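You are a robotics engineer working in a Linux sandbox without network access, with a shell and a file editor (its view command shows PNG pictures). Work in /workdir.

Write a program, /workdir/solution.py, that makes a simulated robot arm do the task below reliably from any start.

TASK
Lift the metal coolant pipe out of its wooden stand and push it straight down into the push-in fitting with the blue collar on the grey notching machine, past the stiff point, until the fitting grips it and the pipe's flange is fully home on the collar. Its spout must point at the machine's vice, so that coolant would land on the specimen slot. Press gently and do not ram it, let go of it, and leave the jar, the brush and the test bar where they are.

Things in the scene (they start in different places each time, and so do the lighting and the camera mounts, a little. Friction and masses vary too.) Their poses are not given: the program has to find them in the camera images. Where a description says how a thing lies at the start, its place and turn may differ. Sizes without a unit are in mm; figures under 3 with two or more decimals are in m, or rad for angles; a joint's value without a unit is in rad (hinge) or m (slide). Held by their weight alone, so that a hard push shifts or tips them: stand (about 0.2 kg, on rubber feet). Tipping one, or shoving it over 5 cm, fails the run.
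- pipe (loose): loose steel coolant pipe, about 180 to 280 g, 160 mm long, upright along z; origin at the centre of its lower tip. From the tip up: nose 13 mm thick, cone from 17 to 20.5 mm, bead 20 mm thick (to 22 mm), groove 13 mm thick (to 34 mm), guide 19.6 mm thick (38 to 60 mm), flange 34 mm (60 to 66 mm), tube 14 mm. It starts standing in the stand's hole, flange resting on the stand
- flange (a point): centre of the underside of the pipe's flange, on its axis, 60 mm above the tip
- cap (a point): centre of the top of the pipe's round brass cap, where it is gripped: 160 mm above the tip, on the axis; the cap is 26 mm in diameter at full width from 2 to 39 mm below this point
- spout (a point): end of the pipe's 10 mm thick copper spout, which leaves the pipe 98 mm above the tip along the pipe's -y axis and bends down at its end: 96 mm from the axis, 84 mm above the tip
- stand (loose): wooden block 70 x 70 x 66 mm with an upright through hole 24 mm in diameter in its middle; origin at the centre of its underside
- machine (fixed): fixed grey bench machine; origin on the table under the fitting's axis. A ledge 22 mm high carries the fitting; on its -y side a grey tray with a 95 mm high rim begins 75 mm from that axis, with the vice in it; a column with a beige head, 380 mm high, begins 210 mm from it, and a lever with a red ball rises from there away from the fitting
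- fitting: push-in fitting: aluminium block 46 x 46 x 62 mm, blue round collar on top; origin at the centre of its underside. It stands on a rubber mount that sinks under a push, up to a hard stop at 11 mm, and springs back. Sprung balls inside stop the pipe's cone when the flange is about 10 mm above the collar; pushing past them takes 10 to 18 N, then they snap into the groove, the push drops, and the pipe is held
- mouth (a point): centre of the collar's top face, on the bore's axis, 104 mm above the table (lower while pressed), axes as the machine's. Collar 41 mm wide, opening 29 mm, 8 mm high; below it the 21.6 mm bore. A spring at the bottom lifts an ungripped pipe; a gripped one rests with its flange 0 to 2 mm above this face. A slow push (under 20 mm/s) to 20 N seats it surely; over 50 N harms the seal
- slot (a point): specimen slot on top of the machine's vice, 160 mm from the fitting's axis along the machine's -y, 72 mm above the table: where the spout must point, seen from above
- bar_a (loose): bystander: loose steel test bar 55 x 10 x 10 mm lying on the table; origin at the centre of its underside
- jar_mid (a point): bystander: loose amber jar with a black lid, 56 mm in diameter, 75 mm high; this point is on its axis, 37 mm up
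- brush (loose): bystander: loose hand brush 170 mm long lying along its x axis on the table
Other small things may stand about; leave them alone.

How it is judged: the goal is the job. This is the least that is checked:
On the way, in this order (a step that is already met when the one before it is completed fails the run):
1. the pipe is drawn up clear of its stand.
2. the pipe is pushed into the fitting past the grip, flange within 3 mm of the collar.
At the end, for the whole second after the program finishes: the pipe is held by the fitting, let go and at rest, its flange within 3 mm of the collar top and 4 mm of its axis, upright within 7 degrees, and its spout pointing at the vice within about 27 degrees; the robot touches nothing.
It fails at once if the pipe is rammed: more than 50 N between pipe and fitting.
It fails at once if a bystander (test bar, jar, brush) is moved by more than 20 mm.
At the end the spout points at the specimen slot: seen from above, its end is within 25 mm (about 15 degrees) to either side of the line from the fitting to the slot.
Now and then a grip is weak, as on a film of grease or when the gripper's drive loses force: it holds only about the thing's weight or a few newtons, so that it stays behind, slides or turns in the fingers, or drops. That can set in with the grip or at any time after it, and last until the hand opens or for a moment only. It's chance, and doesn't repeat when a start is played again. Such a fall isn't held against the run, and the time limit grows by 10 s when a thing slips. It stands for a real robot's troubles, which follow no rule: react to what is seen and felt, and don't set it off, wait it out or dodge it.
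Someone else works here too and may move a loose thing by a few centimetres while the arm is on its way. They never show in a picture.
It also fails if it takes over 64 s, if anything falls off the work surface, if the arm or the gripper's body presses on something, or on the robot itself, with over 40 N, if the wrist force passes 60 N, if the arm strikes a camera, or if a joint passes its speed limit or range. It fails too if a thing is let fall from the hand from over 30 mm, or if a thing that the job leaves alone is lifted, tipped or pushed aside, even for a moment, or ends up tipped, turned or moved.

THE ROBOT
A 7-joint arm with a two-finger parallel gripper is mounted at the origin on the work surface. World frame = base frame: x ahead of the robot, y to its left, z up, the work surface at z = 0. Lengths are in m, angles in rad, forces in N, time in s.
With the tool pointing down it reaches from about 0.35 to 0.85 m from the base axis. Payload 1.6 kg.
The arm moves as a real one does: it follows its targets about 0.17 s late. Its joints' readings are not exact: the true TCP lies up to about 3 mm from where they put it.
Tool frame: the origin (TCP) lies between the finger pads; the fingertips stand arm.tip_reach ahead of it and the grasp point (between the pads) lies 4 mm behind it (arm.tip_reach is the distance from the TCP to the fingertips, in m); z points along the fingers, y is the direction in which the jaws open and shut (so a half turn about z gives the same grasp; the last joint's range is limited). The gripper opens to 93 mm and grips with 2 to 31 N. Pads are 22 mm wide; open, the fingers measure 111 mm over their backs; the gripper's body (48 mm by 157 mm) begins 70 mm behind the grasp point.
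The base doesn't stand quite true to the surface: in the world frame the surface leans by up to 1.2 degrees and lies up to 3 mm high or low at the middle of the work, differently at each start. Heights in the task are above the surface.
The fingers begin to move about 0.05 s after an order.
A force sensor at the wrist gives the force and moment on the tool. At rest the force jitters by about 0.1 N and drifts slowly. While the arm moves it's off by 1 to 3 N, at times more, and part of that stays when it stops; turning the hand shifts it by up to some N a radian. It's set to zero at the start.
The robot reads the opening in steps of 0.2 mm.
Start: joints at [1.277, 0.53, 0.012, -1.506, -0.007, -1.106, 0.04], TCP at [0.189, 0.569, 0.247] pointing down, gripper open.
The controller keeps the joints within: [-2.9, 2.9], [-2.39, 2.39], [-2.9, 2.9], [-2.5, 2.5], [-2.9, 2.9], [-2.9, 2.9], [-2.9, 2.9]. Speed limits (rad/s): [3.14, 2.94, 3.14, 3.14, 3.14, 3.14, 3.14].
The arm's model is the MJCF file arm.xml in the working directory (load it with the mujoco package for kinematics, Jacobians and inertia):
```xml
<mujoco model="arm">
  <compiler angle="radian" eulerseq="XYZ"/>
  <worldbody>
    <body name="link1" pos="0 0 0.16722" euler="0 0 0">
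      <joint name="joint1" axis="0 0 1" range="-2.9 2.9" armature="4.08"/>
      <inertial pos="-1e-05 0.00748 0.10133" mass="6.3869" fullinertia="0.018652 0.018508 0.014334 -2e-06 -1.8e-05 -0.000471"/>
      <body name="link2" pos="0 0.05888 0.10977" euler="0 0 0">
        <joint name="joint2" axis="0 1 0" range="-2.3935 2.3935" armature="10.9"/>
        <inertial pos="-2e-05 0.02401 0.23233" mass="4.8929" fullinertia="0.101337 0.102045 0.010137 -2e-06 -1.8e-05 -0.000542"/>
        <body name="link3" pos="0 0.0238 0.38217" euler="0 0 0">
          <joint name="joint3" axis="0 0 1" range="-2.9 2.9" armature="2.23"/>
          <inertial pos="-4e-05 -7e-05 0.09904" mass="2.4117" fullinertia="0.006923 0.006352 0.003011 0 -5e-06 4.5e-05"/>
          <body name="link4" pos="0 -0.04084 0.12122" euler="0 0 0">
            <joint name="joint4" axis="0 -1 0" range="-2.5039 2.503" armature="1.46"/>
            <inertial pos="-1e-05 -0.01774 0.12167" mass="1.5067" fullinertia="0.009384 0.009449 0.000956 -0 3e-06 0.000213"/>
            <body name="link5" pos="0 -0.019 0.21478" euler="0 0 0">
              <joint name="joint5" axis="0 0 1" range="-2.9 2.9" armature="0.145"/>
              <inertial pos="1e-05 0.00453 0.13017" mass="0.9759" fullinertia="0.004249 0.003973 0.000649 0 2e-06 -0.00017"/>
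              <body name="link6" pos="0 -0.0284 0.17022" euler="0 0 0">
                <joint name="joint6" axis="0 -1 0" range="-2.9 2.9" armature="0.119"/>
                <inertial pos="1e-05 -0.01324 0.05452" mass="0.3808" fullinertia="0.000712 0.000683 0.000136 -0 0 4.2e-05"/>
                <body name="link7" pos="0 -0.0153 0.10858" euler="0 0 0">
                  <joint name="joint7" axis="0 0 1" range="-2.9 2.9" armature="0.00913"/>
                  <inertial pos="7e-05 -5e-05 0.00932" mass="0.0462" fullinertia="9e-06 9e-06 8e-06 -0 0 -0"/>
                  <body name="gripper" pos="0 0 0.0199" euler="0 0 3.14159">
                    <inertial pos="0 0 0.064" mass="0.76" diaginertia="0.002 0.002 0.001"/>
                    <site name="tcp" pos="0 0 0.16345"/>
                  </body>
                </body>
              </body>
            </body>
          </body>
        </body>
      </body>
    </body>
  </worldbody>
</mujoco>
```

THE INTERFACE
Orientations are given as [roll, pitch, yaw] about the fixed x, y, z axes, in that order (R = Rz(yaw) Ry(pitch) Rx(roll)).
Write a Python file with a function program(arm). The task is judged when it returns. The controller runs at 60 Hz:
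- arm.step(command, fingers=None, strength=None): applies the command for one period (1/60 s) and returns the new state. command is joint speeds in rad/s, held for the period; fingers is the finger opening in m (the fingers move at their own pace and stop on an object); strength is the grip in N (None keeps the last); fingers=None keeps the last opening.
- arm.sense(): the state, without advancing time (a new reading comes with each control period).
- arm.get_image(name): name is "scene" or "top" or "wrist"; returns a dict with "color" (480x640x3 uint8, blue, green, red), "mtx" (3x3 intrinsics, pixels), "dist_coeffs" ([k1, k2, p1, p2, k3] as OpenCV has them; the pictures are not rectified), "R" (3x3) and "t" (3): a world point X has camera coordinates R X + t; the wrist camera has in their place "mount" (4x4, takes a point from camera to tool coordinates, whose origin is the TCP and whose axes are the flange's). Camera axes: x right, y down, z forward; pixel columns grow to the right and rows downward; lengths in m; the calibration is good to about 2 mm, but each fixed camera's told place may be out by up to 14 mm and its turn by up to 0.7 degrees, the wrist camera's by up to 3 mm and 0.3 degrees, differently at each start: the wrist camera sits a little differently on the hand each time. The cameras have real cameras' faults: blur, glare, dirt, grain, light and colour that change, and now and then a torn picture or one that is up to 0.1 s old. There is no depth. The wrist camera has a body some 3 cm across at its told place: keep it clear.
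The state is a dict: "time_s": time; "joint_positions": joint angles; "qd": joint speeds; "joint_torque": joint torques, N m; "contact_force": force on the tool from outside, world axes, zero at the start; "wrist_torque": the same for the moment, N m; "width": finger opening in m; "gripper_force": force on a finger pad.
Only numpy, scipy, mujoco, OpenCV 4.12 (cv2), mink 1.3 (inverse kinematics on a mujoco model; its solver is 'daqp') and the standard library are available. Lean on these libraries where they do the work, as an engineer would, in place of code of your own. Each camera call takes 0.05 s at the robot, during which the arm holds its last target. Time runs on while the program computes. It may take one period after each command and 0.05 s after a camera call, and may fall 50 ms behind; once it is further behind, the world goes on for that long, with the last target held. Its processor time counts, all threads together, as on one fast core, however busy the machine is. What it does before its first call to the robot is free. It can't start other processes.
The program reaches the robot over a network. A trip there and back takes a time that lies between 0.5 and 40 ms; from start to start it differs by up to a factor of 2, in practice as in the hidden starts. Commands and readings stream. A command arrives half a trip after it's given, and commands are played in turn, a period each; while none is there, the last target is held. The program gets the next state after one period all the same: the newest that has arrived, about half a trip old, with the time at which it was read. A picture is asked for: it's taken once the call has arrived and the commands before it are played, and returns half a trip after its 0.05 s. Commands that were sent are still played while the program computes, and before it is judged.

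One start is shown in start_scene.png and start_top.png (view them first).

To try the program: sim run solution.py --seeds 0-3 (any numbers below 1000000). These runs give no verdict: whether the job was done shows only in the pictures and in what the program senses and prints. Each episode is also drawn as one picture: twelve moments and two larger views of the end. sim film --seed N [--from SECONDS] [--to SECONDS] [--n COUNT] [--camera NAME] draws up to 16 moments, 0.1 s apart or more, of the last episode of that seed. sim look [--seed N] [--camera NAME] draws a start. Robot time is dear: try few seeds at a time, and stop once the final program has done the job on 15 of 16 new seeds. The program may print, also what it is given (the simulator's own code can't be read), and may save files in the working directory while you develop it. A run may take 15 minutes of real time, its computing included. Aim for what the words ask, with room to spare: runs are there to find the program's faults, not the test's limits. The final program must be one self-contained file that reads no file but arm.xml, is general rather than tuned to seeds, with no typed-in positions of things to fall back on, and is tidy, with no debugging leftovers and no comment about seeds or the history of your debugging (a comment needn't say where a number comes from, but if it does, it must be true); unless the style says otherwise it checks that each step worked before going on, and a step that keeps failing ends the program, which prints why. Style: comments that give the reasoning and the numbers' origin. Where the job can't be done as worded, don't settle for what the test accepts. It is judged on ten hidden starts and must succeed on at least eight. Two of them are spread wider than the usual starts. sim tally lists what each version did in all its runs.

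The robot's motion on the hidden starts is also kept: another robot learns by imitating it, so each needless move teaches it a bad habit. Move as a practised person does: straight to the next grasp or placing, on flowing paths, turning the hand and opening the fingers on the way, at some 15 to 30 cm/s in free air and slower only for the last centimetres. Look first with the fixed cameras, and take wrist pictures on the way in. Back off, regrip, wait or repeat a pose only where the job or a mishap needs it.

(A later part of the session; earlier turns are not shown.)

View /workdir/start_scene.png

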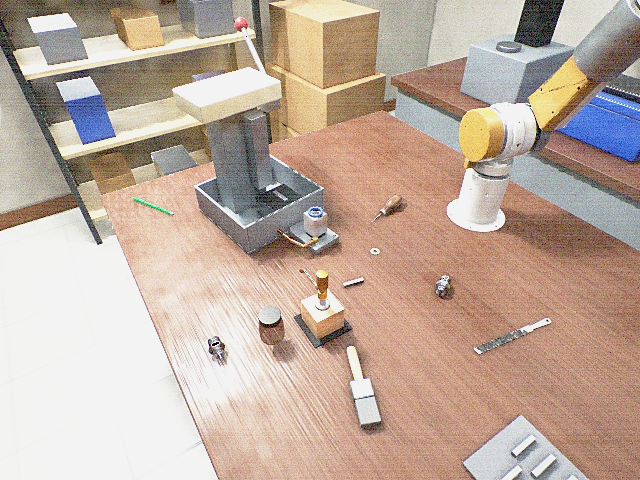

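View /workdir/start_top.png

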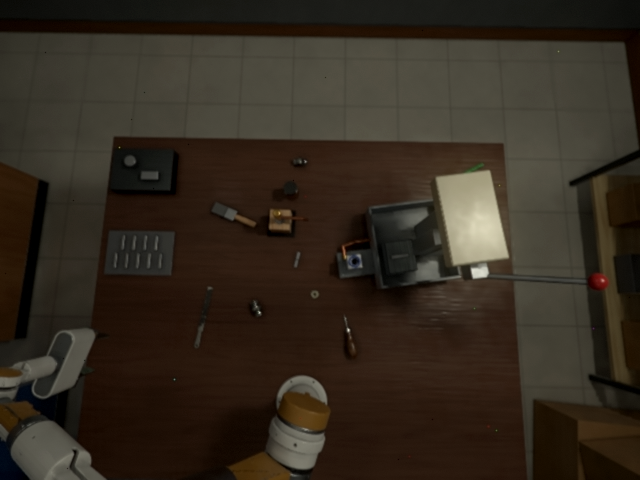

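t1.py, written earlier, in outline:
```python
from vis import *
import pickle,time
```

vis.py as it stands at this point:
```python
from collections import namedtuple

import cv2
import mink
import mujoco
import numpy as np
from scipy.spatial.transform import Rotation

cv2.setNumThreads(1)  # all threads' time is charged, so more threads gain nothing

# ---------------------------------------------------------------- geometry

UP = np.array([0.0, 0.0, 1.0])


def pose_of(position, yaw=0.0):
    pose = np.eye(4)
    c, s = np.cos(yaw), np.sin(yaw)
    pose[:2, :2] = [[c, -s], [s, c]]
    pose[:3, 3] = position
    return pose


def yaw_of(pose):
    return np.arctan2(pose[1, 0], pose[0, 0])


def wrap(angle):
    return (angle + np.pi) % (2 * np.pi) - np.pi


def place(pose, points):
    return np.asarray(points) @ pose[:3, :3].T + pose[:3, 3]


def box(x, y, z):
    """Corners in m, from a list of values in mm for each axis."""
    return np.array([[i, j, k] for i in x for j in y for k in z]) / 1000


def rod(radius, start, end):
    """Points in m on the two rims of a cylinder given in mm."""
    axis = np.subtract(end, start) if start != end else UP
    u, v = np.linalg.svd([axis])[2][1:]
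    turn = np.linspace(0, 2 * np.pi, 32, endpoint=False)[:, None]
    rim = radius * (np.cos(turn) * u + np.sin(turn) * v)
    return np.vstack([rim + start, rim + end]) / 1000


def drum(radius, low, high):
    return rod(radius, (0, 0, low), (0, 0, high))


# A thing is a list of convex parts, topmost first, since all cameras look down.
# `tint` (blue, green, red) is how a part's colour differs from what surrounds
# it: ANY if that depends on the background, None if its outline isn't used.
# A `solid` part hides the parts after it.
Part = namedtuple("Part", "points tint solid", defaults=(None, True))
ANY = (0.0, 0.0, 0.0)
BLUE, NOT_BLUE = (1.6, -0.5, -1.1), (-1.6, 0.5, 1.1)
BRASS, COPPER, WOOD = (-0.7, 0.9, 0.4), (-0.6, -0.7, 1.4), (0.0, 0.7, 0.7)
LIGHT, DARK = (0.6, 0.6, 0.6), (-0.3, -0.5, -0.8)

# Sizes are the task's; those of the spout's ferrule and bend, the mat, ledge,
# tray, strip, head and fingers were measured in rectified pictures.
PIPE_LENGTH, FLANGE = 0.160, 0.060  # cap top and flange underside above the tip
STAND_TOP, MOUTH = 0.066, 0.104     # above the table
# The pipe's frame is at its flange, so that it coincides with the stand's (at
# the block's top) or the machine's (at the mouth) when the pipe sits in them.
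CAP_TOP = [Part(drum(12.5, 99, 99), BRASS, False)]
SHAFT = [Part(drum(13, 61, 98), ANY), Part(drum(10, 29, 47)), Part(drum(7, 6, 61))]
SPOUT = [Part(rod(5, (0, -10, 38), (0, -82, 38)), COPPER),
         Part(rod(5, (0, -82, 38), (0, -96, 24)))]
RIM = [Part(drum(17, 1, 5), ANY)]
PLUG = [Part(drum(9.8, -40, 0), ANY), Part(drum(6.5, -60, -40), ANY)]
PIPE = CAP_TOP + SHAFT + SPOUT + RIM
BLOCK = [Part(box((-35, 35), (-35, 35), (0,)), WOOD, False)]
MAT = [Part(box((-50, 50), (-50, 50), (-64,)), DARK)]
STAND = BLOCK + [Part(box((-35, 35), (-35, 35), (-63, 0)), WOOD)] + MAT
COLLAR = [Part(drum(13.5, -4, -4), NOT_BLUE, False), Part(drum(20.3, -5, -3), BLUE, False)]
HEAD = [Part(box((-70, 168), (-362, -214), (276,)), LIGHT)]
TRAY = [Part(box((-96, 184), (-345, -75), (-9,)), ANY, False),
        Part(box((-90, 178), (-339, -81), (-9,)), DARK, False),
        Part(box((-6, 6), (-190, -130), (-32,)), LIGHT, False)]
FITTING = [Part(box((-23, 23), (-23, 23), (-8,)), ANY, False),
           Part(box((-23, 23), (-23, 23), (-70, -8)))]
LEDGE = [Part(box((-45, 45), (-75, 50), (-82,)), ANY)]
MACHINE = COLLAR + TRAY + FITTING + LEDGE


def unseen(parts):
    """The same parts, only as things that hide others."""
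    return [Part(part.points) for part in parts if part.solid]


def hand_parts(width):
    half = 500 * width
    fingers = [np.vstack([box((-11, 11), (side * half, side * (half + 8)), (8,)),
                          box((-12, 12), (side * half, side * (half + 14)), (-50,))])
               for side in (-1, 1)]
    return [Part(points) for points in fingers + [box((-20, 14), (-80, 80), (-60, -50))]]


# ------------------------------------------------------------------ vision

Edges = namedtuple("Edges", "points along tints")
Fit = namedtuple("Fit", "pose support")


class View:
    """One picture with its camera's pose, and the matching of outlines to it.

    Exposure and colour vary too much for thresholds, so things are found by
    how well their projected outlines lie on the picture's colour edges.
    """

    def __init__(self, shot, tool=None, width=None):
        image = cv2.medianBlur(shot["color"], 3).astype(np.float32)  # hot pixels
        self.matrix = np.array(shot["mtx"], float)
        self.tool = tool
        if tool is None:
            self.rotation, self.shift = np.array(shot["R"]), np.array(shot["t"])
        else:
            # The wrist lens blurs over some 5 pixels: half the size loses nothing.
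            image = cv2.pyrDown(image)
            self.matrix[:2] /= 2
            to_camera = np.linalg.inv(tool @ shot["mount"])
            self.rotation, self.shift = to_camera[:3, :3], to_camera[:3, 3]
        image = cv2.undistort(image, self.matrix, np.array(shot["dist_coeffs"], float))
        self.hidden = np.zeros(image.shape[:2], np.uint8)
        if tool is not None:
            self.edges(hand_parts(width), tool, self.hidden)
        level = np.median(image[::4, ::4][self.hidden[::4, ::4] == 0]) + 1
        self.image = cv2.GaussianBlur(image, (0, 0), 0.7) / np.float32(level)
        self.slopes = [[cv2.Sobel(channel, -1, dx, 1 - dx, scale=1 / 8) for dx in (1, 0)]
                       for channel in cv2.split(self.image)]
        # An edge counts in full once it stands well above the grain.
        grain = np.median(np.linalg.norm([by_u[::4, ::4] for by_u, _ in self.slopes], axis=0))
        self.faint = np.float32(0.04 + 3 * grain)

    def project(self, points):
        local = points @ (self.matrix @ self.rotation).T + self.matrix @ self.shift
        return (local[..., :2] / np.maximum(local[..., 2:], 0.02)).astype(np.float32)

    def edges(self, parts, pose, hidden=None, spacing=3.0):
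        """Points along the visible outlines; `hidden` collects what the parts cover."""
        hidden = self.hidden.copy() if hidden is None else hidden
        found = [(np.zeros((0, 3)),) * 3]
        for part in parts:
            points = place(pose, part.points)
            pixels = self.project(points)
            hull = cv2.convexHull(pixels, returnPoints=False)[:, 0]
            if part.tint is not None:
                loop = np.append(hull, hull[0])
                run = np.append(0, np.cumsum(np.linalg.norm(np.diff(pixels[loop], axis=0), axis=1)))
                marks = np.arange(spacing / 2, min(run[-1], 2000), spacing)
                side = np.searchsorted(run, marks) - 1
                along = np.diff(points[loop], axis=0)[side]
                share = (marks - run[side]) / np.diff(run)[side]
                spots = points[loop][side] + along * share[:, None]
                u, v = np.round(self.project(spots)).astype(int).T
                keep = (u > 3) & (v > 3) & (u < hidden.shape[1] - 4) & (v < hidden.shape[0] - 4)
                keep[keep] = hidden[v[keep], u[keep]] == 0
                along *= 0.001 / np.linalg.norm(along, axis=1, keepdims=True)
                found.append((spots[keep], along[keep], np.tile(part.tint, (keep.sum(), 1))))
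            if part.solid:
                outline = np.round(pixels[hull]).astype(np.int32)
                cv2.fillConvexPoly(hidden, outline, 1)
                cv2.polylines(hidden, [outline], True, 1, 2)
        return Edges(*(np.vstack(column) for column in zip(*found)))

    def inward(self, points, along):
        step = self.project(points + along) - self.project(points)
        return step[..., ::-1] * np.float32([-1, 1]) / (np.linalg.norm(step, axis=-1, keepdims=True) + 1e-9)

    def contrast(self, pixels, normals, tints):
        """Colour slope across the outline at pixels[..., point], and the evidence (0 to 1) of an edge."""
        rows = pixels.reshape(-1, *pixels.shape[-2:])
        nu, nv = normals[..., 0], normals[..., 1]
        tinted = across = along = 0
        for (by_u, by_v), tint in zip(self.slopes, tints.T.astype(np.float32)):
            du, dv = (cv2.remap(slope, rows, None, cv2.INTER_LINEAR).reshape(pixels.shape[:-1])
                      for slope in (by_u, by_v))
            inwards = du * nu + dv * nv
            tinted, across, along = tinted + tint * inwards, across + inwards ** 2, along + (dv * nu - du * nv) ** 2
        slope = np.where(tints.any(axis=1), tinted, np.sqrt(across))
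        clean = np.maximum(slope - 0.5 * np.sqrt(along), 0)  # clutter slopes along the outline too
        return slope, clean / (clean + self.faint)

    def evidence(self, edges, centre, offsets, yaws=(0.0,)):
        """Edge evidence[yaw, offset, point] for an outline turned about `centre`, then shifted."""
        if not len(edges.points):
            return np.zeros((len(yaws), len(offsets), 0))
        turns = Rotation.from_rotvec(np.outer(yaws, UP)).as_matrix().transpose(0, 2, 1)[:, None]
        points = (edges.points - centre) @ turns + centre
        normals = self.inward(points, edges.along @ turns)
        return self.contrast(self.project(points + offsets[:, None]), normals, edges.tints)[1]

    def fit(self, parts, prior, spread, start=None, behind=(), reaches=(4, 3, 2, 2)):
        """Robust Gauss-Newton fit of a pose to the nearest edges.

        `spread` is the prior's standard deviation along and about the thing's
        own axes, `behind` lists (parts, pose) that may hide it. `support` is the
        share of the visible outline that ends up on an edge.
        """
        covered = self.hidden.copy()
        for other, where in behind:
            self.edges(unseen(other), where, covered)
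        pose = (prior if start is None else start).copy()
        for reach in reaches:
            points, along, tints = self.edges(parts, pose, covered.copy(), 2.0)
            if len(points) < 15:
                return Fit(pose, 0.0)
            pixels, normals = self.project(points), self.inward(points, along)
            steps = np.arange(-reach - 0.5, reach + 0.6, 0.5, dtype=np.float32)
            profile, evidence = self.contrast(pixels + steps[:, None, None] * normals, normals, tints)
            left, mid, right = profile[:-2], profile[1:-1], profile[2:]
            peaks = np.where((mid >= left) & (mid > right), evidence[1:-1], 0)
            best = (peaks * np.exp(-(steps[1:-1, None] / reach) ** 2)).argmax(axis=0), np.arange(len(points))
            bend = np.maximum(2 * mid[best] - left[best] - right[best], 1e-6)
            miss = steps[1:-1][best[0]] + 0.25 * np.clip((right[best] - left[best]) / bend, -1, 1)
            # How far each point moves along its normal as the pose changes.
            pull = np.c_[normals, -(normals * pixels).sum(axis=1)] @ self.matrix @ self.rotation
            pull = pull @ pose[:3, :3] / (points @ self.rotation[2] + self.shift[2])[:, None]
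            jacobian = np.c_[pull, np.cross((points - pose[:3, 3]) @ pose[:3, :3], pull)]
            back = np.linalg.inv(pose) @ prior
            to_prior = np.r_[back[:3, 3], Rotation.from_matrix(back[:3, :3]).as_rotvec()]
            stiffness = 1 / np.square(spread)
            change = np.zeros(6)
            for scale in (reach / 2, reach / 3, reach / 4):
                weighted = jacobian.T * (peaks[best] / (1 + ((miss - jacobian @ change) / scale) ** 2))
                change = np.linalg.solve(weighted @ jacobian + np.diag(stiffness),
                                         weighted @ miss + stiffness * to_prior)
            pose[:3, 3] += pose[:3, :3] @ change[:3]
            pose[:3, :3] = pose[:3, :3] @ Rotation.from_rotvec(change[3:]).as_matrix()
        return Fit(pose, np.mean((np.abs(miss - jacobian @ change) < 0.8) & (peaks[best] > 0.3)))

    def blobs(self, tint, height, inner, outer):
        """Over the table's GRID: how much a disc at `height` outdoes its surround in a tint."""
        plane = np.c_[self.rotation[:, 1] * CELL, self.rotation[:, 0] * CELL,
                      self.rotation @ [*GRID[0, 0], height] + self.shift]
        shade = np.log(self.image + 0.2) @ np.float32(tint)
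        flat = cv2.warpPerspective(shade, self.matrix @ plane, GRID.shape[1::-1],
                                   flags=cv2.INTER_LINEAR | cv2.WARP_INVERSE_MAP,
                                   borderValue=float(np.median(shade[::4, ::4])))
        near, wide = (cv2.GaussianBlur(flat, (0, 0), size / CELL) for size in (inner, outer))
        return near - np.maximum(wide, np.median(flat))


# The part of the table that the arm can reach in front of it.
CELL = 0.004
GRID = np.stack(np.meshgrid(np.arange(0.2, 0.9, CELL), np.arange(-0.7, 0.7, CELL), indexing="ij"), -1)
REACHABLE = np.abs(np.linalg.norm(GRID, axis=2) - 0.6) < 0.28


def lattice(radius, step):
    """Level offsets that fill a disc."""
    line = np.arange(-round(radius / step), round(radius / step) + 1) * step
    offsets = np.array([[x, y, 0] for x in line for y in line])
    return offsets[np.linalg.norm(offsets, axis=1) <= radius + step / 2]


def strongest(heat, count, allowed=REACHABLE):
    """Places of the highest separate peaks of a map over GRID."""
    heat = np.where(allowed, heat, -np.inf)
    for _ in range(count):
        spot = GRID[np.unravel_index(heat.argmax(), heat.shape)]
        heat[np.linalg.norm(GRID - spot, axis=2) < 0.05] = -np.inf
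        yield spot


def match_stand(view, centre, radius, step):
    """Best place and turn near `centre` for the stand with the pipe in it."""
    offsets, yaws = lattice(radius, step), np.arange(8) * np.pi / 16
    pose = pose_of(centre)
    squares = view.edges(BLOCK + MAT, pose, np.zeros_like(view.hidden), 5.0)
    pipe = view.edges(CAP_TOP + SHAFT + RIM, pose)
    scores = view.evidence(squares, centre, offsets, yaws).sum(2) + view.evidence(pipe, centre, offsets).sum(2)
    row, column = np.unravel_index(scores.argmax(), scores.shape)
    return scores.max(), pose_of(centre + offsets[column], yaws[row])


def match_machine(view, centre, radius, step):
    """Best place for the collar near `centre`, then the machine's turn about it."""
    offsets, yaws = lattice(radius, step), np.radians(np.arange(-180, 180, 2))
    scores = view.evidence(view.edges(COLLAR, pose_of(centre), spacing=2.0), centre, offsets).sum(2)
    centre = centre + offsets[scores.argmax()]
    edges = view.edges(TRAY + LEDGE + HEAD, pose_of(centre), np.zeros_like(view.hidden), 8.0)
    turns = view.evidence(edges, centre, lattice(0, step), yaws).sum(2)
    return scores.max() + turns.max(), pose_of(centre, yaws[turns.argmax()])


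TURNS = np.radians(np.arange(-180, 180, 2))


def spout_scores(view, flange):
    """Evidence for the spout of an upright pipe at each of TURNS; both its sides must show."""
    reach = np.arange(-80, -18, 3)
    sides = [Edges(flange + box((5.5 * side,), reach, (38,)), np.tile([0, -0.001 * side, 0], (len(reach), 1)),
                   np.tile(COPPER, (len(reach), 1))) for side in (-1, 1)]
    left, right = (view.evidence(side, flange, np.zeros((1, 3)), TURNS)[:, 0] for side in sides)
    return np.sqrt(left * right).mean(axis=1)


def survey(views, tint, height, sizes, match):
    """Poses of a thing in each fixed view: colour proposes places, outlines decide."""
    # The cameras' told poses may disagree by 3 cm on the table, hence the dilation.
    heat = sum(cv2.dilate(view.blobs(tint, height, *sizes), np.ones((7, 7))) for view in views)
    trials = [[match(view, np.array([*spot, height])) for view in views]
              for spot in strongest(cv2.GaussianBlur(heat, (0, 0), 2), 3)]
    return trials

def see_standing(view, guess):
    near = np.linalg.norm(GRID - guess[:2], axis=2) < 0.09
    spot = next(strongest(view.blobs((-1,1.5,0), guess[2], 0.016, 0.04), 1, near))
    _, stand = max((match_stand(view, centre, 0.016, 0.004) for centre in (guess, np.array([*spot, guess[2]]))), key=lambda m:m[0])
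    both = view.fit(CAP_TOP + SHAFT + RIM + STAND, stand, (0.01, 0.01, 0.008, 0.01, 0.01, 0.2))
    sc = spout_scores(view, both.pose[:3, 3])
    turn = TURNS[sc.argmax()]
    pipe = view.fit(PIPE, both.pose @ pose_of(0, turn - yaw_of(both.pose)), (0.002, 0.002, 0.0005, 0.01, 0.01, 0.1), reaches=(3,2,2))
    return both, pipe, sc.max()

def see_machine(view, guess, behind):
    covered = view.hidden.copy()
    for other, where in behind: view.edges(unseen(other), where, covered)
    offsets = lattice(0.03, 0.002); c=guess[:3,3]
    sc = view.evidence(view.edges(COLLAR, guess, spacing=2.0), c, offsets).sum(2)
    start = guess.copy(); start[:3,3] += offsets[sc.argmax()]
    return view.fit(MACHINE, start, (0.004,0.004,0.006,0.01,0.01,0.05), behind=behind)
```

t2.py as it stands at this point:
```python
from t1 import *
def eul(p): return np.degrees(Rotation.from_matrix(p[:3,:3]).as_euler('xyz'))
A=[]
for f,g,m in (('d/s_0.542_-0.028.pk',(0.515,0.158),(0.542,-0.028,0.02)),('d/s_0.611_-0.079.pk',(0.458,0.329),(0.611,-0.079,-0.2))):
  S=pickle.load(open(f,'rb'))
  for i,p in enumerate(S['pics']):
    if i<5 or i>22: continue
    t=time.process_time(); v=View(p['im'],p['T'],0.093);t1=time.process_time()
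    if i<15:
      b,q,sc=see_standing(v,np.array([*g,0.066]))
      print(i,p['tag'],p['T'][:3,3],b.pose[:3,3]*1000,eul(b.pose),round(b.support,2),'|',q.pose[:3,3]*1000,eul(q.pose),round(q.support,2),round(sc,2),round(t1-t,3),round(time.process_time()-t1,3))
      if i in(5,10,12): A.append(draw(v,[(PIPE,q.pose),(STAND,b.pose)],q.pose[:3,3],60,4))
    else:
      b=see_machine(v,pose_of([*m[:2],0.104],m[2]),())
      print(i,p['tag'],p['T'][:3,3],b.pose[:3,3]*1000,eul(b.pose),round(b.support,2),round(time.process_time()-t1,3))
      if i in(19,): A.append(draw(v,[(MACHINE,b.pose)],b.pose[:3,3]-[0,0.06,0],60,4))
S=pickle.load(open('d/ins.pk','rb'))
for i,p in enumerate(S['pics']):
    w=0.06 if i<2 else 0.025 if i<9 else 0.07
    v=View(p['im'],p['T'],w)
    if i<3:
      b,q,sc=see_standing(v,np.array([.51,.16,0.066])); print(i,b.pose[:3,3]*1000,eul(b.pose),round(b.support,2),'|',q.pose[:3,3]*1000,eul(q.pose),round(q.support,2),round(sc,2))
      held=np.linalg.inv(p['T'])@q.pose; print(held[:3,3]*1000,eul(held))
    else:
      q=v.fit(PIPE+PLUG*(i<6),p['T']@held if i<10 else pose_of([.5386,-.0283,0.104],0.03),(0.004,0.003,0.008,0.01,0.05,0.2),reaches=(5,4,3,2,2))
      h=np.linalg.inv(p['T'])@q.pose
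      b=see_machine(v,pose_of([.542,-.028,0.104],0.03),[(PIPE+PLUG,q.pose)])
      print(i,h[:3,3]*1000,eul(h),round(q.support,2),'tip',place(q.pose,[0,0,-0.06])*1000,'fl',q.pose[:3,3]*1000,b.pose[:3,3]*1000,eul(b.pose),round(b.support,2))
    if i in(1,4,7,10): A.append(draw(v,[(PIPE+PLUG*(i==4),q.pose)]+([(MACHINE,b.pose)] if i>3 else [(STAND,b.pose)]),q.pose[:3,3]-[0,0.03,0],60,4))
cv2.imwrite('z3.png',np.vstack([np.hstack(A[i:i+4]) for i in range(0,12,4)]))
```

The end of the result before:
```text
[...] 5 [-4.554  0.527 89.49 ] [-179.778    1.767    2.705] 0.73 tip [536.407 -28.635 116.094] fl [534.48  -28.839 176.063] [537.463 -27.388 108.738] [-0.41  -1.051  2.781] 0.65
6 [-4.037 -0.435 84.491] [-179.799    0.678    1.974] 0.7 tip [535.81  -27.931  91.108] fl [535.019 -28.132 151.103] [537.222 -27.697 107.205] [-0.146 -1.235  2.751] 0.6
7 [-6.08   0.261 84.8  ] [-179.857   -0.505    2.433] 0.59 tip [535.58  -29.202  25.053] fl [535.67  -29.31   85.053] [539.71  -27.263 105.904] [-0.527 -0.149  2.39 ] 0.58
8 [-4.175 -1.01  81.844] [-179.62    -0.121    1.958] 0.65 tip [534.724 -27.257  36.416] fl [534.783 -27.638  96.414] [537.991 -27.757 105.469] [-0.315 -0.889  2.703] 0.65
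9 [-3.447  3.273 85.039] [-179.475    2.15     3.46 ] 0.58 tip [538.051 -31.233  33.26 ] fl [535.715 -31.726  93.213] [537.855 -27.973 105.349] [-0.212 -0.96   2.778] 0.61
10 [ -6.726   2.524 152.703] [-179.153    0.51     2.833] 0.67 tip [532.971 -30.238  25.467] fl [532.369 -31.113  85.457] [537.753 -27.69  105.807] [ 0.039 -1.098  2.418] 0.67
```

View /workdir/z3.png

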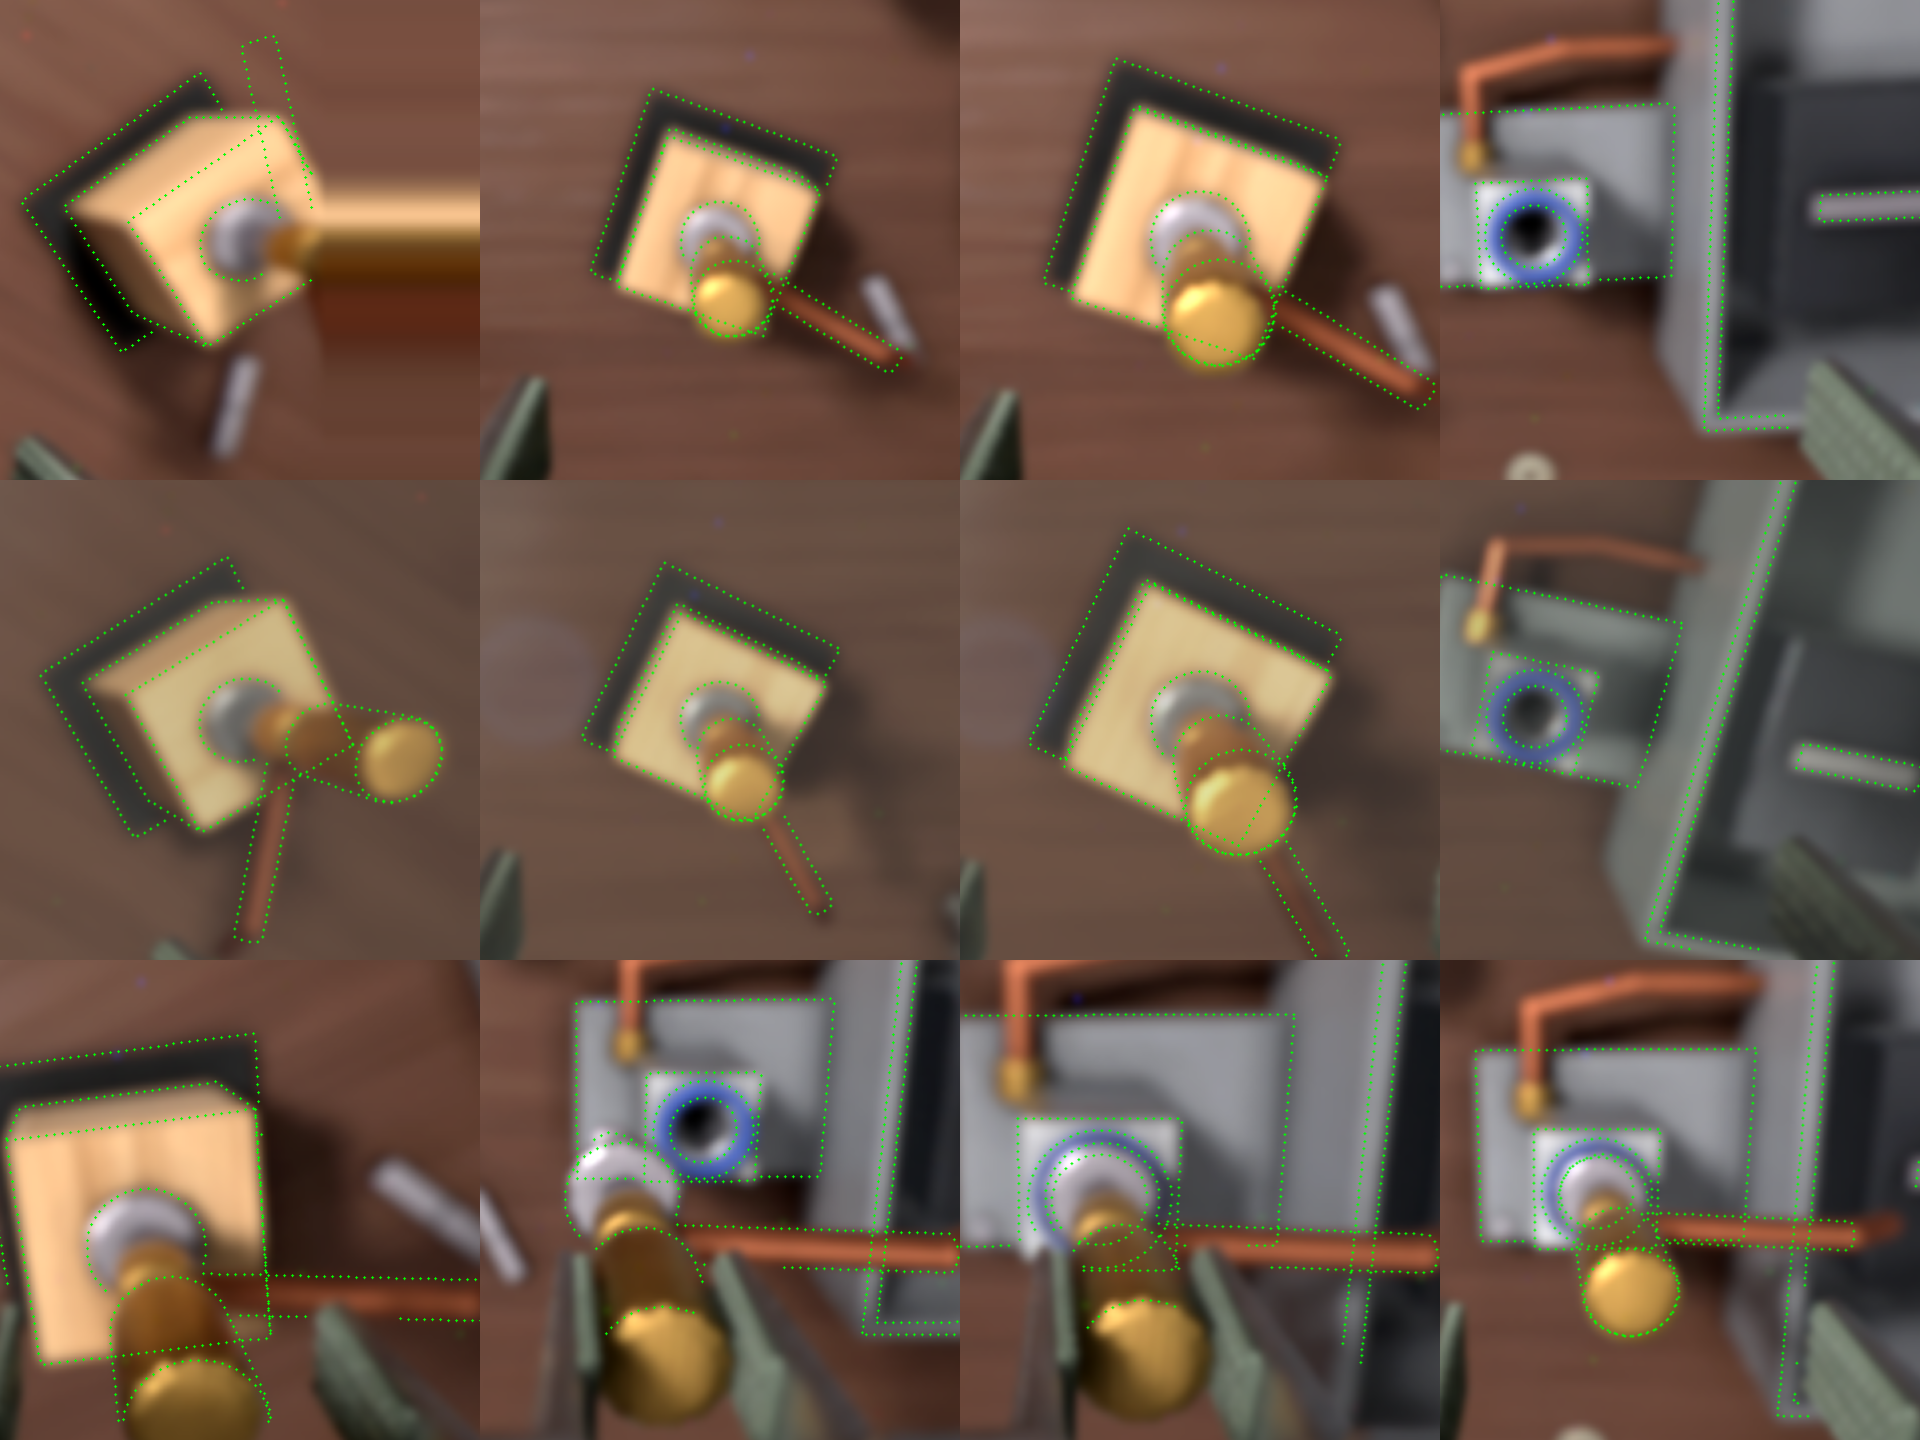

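```bash
cd /workdir; python - <<'E'
s=open('vis.py').read()
s=s.replace("        self.slopes = [[","        self.image = cv2.pow(self.image, GAMMA[0])/np.float32(GAMMA[0]) if tool is not None else self.image\n        self.slopes = [[").replace("UP = np","GAMMA=[1.0]\nUP = np",1)
s=s.replace("""    return [Part(points) for points in fingers + [box((-20, 14), (-80, 80), (-60, -50))]]""","""    slides = [box((-12, 14), (side * half, side * 80), (-62,)) for side in (-1, 1)]
    return [Part(points) for points in fingers + slides + [box((-24, 24), (-80, 80), (-74,))]]""")
s=s.replace("rod(5, (0, -10, 38)","rod(4, (0, -10, 38)").replace("5.5 * side","4.2 * side").replace("drum(12.5, 99, 99)","drum(11.8, 99.5, 99.5)")
open('vis.py','w').write(s)
E
cat > t3.py <<'E'
from t1 import *
import vis
M=mujoco.MjModel.from_xml_path('arm.xml'); Dt=mujoco.MjData(M)
def fk(q):
    Dt.qpos[:]=q; mujoco.mj_kinematics(M,Dt); T=np.eye(4); T[:3,:3]=Dt.site_xmat[0].reshape(3,3); T[:3,3]=Dt.site_xpos[0]; return T
np.set_printoptions(precision=1)
for gam,dl in((1,0.05),(1.6,0.05),(2.2,0.05),(2.2,0.065)):
 vis.GAMMA[0]=gam; print('gamma',gam,dl)
 for f,g,m in (('d/s_0.542_-0.028.pk',(0.512,0.163),(0.538,-0.028,0.04)),('d/s_0.611_-0.079.pk',(0.45,0.32),(0.601,-0.092,-0.2))):
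  S=pickle.load(open(f,'rb')); ts=np.array([l[0]['time_s'] for l in S['log']]); qs=np.array([l[0]['joint_positions'] for l in S['log']])
  out=[]
  for i,p in enumerate(S['pics']):
    if i<6 or i>21 or i in(9,13,15,16): continue
    v=View(p['im'],fk([np.interp(p['t1']-dl,ts,q) for q in qs.T]),0.093)
    if i<15:
      b,q,sc=see_standing(v,np.array([*g,0.066])); out.append(f"{i} {(b.pose[:3,3]-[*g,0])*1000} {b.support:.2f} {q.support:.2f} {sc:.2f}")
    else:
      b=see_machine(v,pose_of([*m[:2],0.104],m[2]),()); out.append(f"{i} {(b.pose[:3,3]-[*m[:2],0])*1000} {b.support:.2f}")
  print(' | '.join(out[:7]));print('    ',' | '.join(out[7:]))
E
OMP_NUM_THREADS=1 python t3.py
```

```text
gamma 1 0.05
6 [-3.4  2.3 70.7] 0.67 0.53 0.46 | 7 [-1.5  2.9 75.5] 0.67 0.57 0.50 | 8 [-0.   2.1 76. ] 0.72 0.59 0.59 | 10 [-0.2  1.3 74.2] 0.68 0.59 0.64 | 11 [ 0.2  1.  72.5] 0.67 0.51 0.65 | 12 [-0.1  0.9 72.9] 0.78 0.53 0.61 | 14 [-0.2  0.4 72.5] 0.63 0.47 0.63
     17 [ -1.    0.  106.8] 0.67 | 18 [ -0.6   0.2 108.2] 0.67 | 19 [ -0.7   0.3 108.1] 0.65 | 20 [ -1.8  -0.3 104.9] 0.65 | 21 [ -0.   -0.1 107.3] 0.73
6 [  3.9 -14.2  74.3] 0.73 0.66 0.56 | 7 [-1.7  1.2 77.9] 0.76 0.69 0.45 | 8 [-1.2  1.  77.1] 0.77 0.62 0.41 | 10 [-1.   0.9 76.6] 0.69 0.66 0.44 | 11 [-1.   1.  75.6] 0.63 0.34 0.29 | 12 [-1.7  1.  74.3] 0.69 0.43 0.23 | 14 [-0.7 -0.1 75.4] 0.66 0.41 0.48
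     17 [  0.    0.2 105.9] 0.66 | 18 [  0.2  -0.3 105.5] 0.58 | 19 [ -0.    0.  105.3] 0.57 | 20 [ -0.7  -0.1 103.7] 0.65 | 21 [  1.2   3.  106. ] 0.73
gamma 1.6 0.05
6 [-2.8  0.7 66.1] 0.62 0.48 0.49 | 7 [-1.9  2.  69.4] 0.66 0.53 0.53 | 8 [-0.   2.2 73.8] 0.73 0.55 0.61 | 10 [ 0.4  1.2 72.9] 0.64 0.53 0.66 | 11 [-0.1  0.9 70.2] 0.67 0.47 0.67 | 12 [-0.8  0.7 68.8] 0.69 0.42 0.65 | 14 [-0.3  0.2 69. ] 0.63 0.40 0.67
     17 [ -1.6  -0.4 103.4] 0.75 | 18 [ -1.4   0.  104.5] 0.75 | 19 [ -1.4   0.1 104.4] 0.71 | 20 [ -1.7  -0.2 102.4] 0.68 | 21 [ -0.1   0.3 105.2] 0.75
6 [  3.8 -14.8  72.4] 0.73 0.52 0.59 | 7 [-2.1  0.6 73.7] 0.74 0.65 0.47 | 8 [-1.8  1.  73.9] 0.68 0.60 0.44 | 10 [-1.7  0.8 73.4] 0.64 0.61 0.46 | 11 [-1.9  0.6 72.7] 0.60 0.38 0.28 | 12 [-2.5  0.6 71.3] 0.58 0.46 0.20 | 14 [-1.4  0.  72.5] 0.65 0.38 0.50
     17 [ -0.5  -0.3 103.5] 0.68 | 18 [ -0.2  -0.2 103.9] 0.59 | 19 [ -0.5   0.1 103.7] 0.57 | 20 [ -0.8  -0.1 101.9] 0.65 | 21 [  1.    3.4 104.8] 0.71
gamma 2.2 0.05
6 [-2.4 -0.4 62.4] 0.55 0.40 0.50 | 7 [-2.1  1.9 65. ] 0.52 0.58 0.56 | 8 [-0.7  1.9 69.3] 0.59 0.51 0.63 | 10 [ 0.   0.8 69.1] 0.63 0.46 0.68 | 11 [-0.2  0.7 68. ] 0.61 0.42 0.69 | 12 [-1.6  0.5 65.3] 0.55 0.40 0.65 | 14 [-0.8  0.1 65.3] 0.61 0.39 0.67
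     17 [ -1.8  -0.5 101.3] 0.78 | 18 [ -1.8  -0.  102.1] 0.80 | 19 [ -1.8   0.1 102.1] 0.79 | 20 [ -1.6  -0.2 101.1] 0.72 | 21 [ -0.2   0.6 103.6] 0.79
6 [  3.8 -15.8  69.3] 0.57 0.50 0.60 | 7 [-2.7 -0.1 69.8] 0.63 0.57 0.49 | 8 [-2.4  0.8 71. ] 0.53 0.56 0.46 | 10 [-2.2  0.7 71.3] 0.52 0.59 0.49 | 11 [-2.5  0.4 70.5] 0.51 0.32 0.26 | 12 [-3.2  0.4 68.3] 0.58 0.49 0.16 | 14 [-2.1  0.1 70.4] 0.64 0.41 0.53
     17 [ -0.9  -0.7 101.6] 0.70 | 18 [ -0.6  -0.3 102.2] 0.63 | 19 [ -0.8   0.2 102.1] 0.61 | 20 [ -1.   -0.2 100.4] 0.68 | 21 [  0.7   3.7 103.6] 0.76
gamma 2.2 0.065
6 [-3.9  3.9 61.2] 0.47 0.43 0.49 | 7 [-3.8  4.7 64.8] 0.53 0.58 0.56 | 8 [-1.7  3.1 69.2] 0.59 0.52 0.64 | 10 [ 0.   0.8 69.1] 0.63 0.46 0.68 | 11 [-0.2  0.7 68. ] 0.61 0.42 0.69 | 12 [-1.6  0.5 65.3] 0.55 0.40 0.65 | 14 [-1.4  1.8 64.4] 0.57 0.39 0.67
     17 [ -2.4   1.5 100.4] 0.78 | 18 [ -1.9   0.4 101.9] 0.79 | 19 [ -1.8   0.2 102.1] 0.79 | 20 [ -1.6  -0.2 101. ] 0.71 | 21 [ -0.2   0.6 103.6] 0.79
6 [  2.5 -13.1  68.9] 0.56 0.47 0.61 | 7 [-4.1  1.5 69.6] 0.63 0.58 0.50 | 8 [-3.2  1.5 70.9] 0.54 0.57 0.47 | 10 [-2.2  0.7 71.3] 0.52 0.59 0.49 | 11 [-2.5  0.4 70.5] 0.51 0.32 0.26 | 12 [-3.2  0.4 68.3] 0.58 0.49 0.16 | 14 [-3.6  3.6 69.8] 0.64 0.41 0.53
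     17 [ -2.8   3.7 100.7] 0.71 | 18 [ -1.    0.6 102. ] 0.63 | 19 [ -0.8   0.2 102.1] 0.61 | 20 [ -1.   -0.2 100.4] 0.68 | 21 [  0.7   3.7 103.6] 0.75
```

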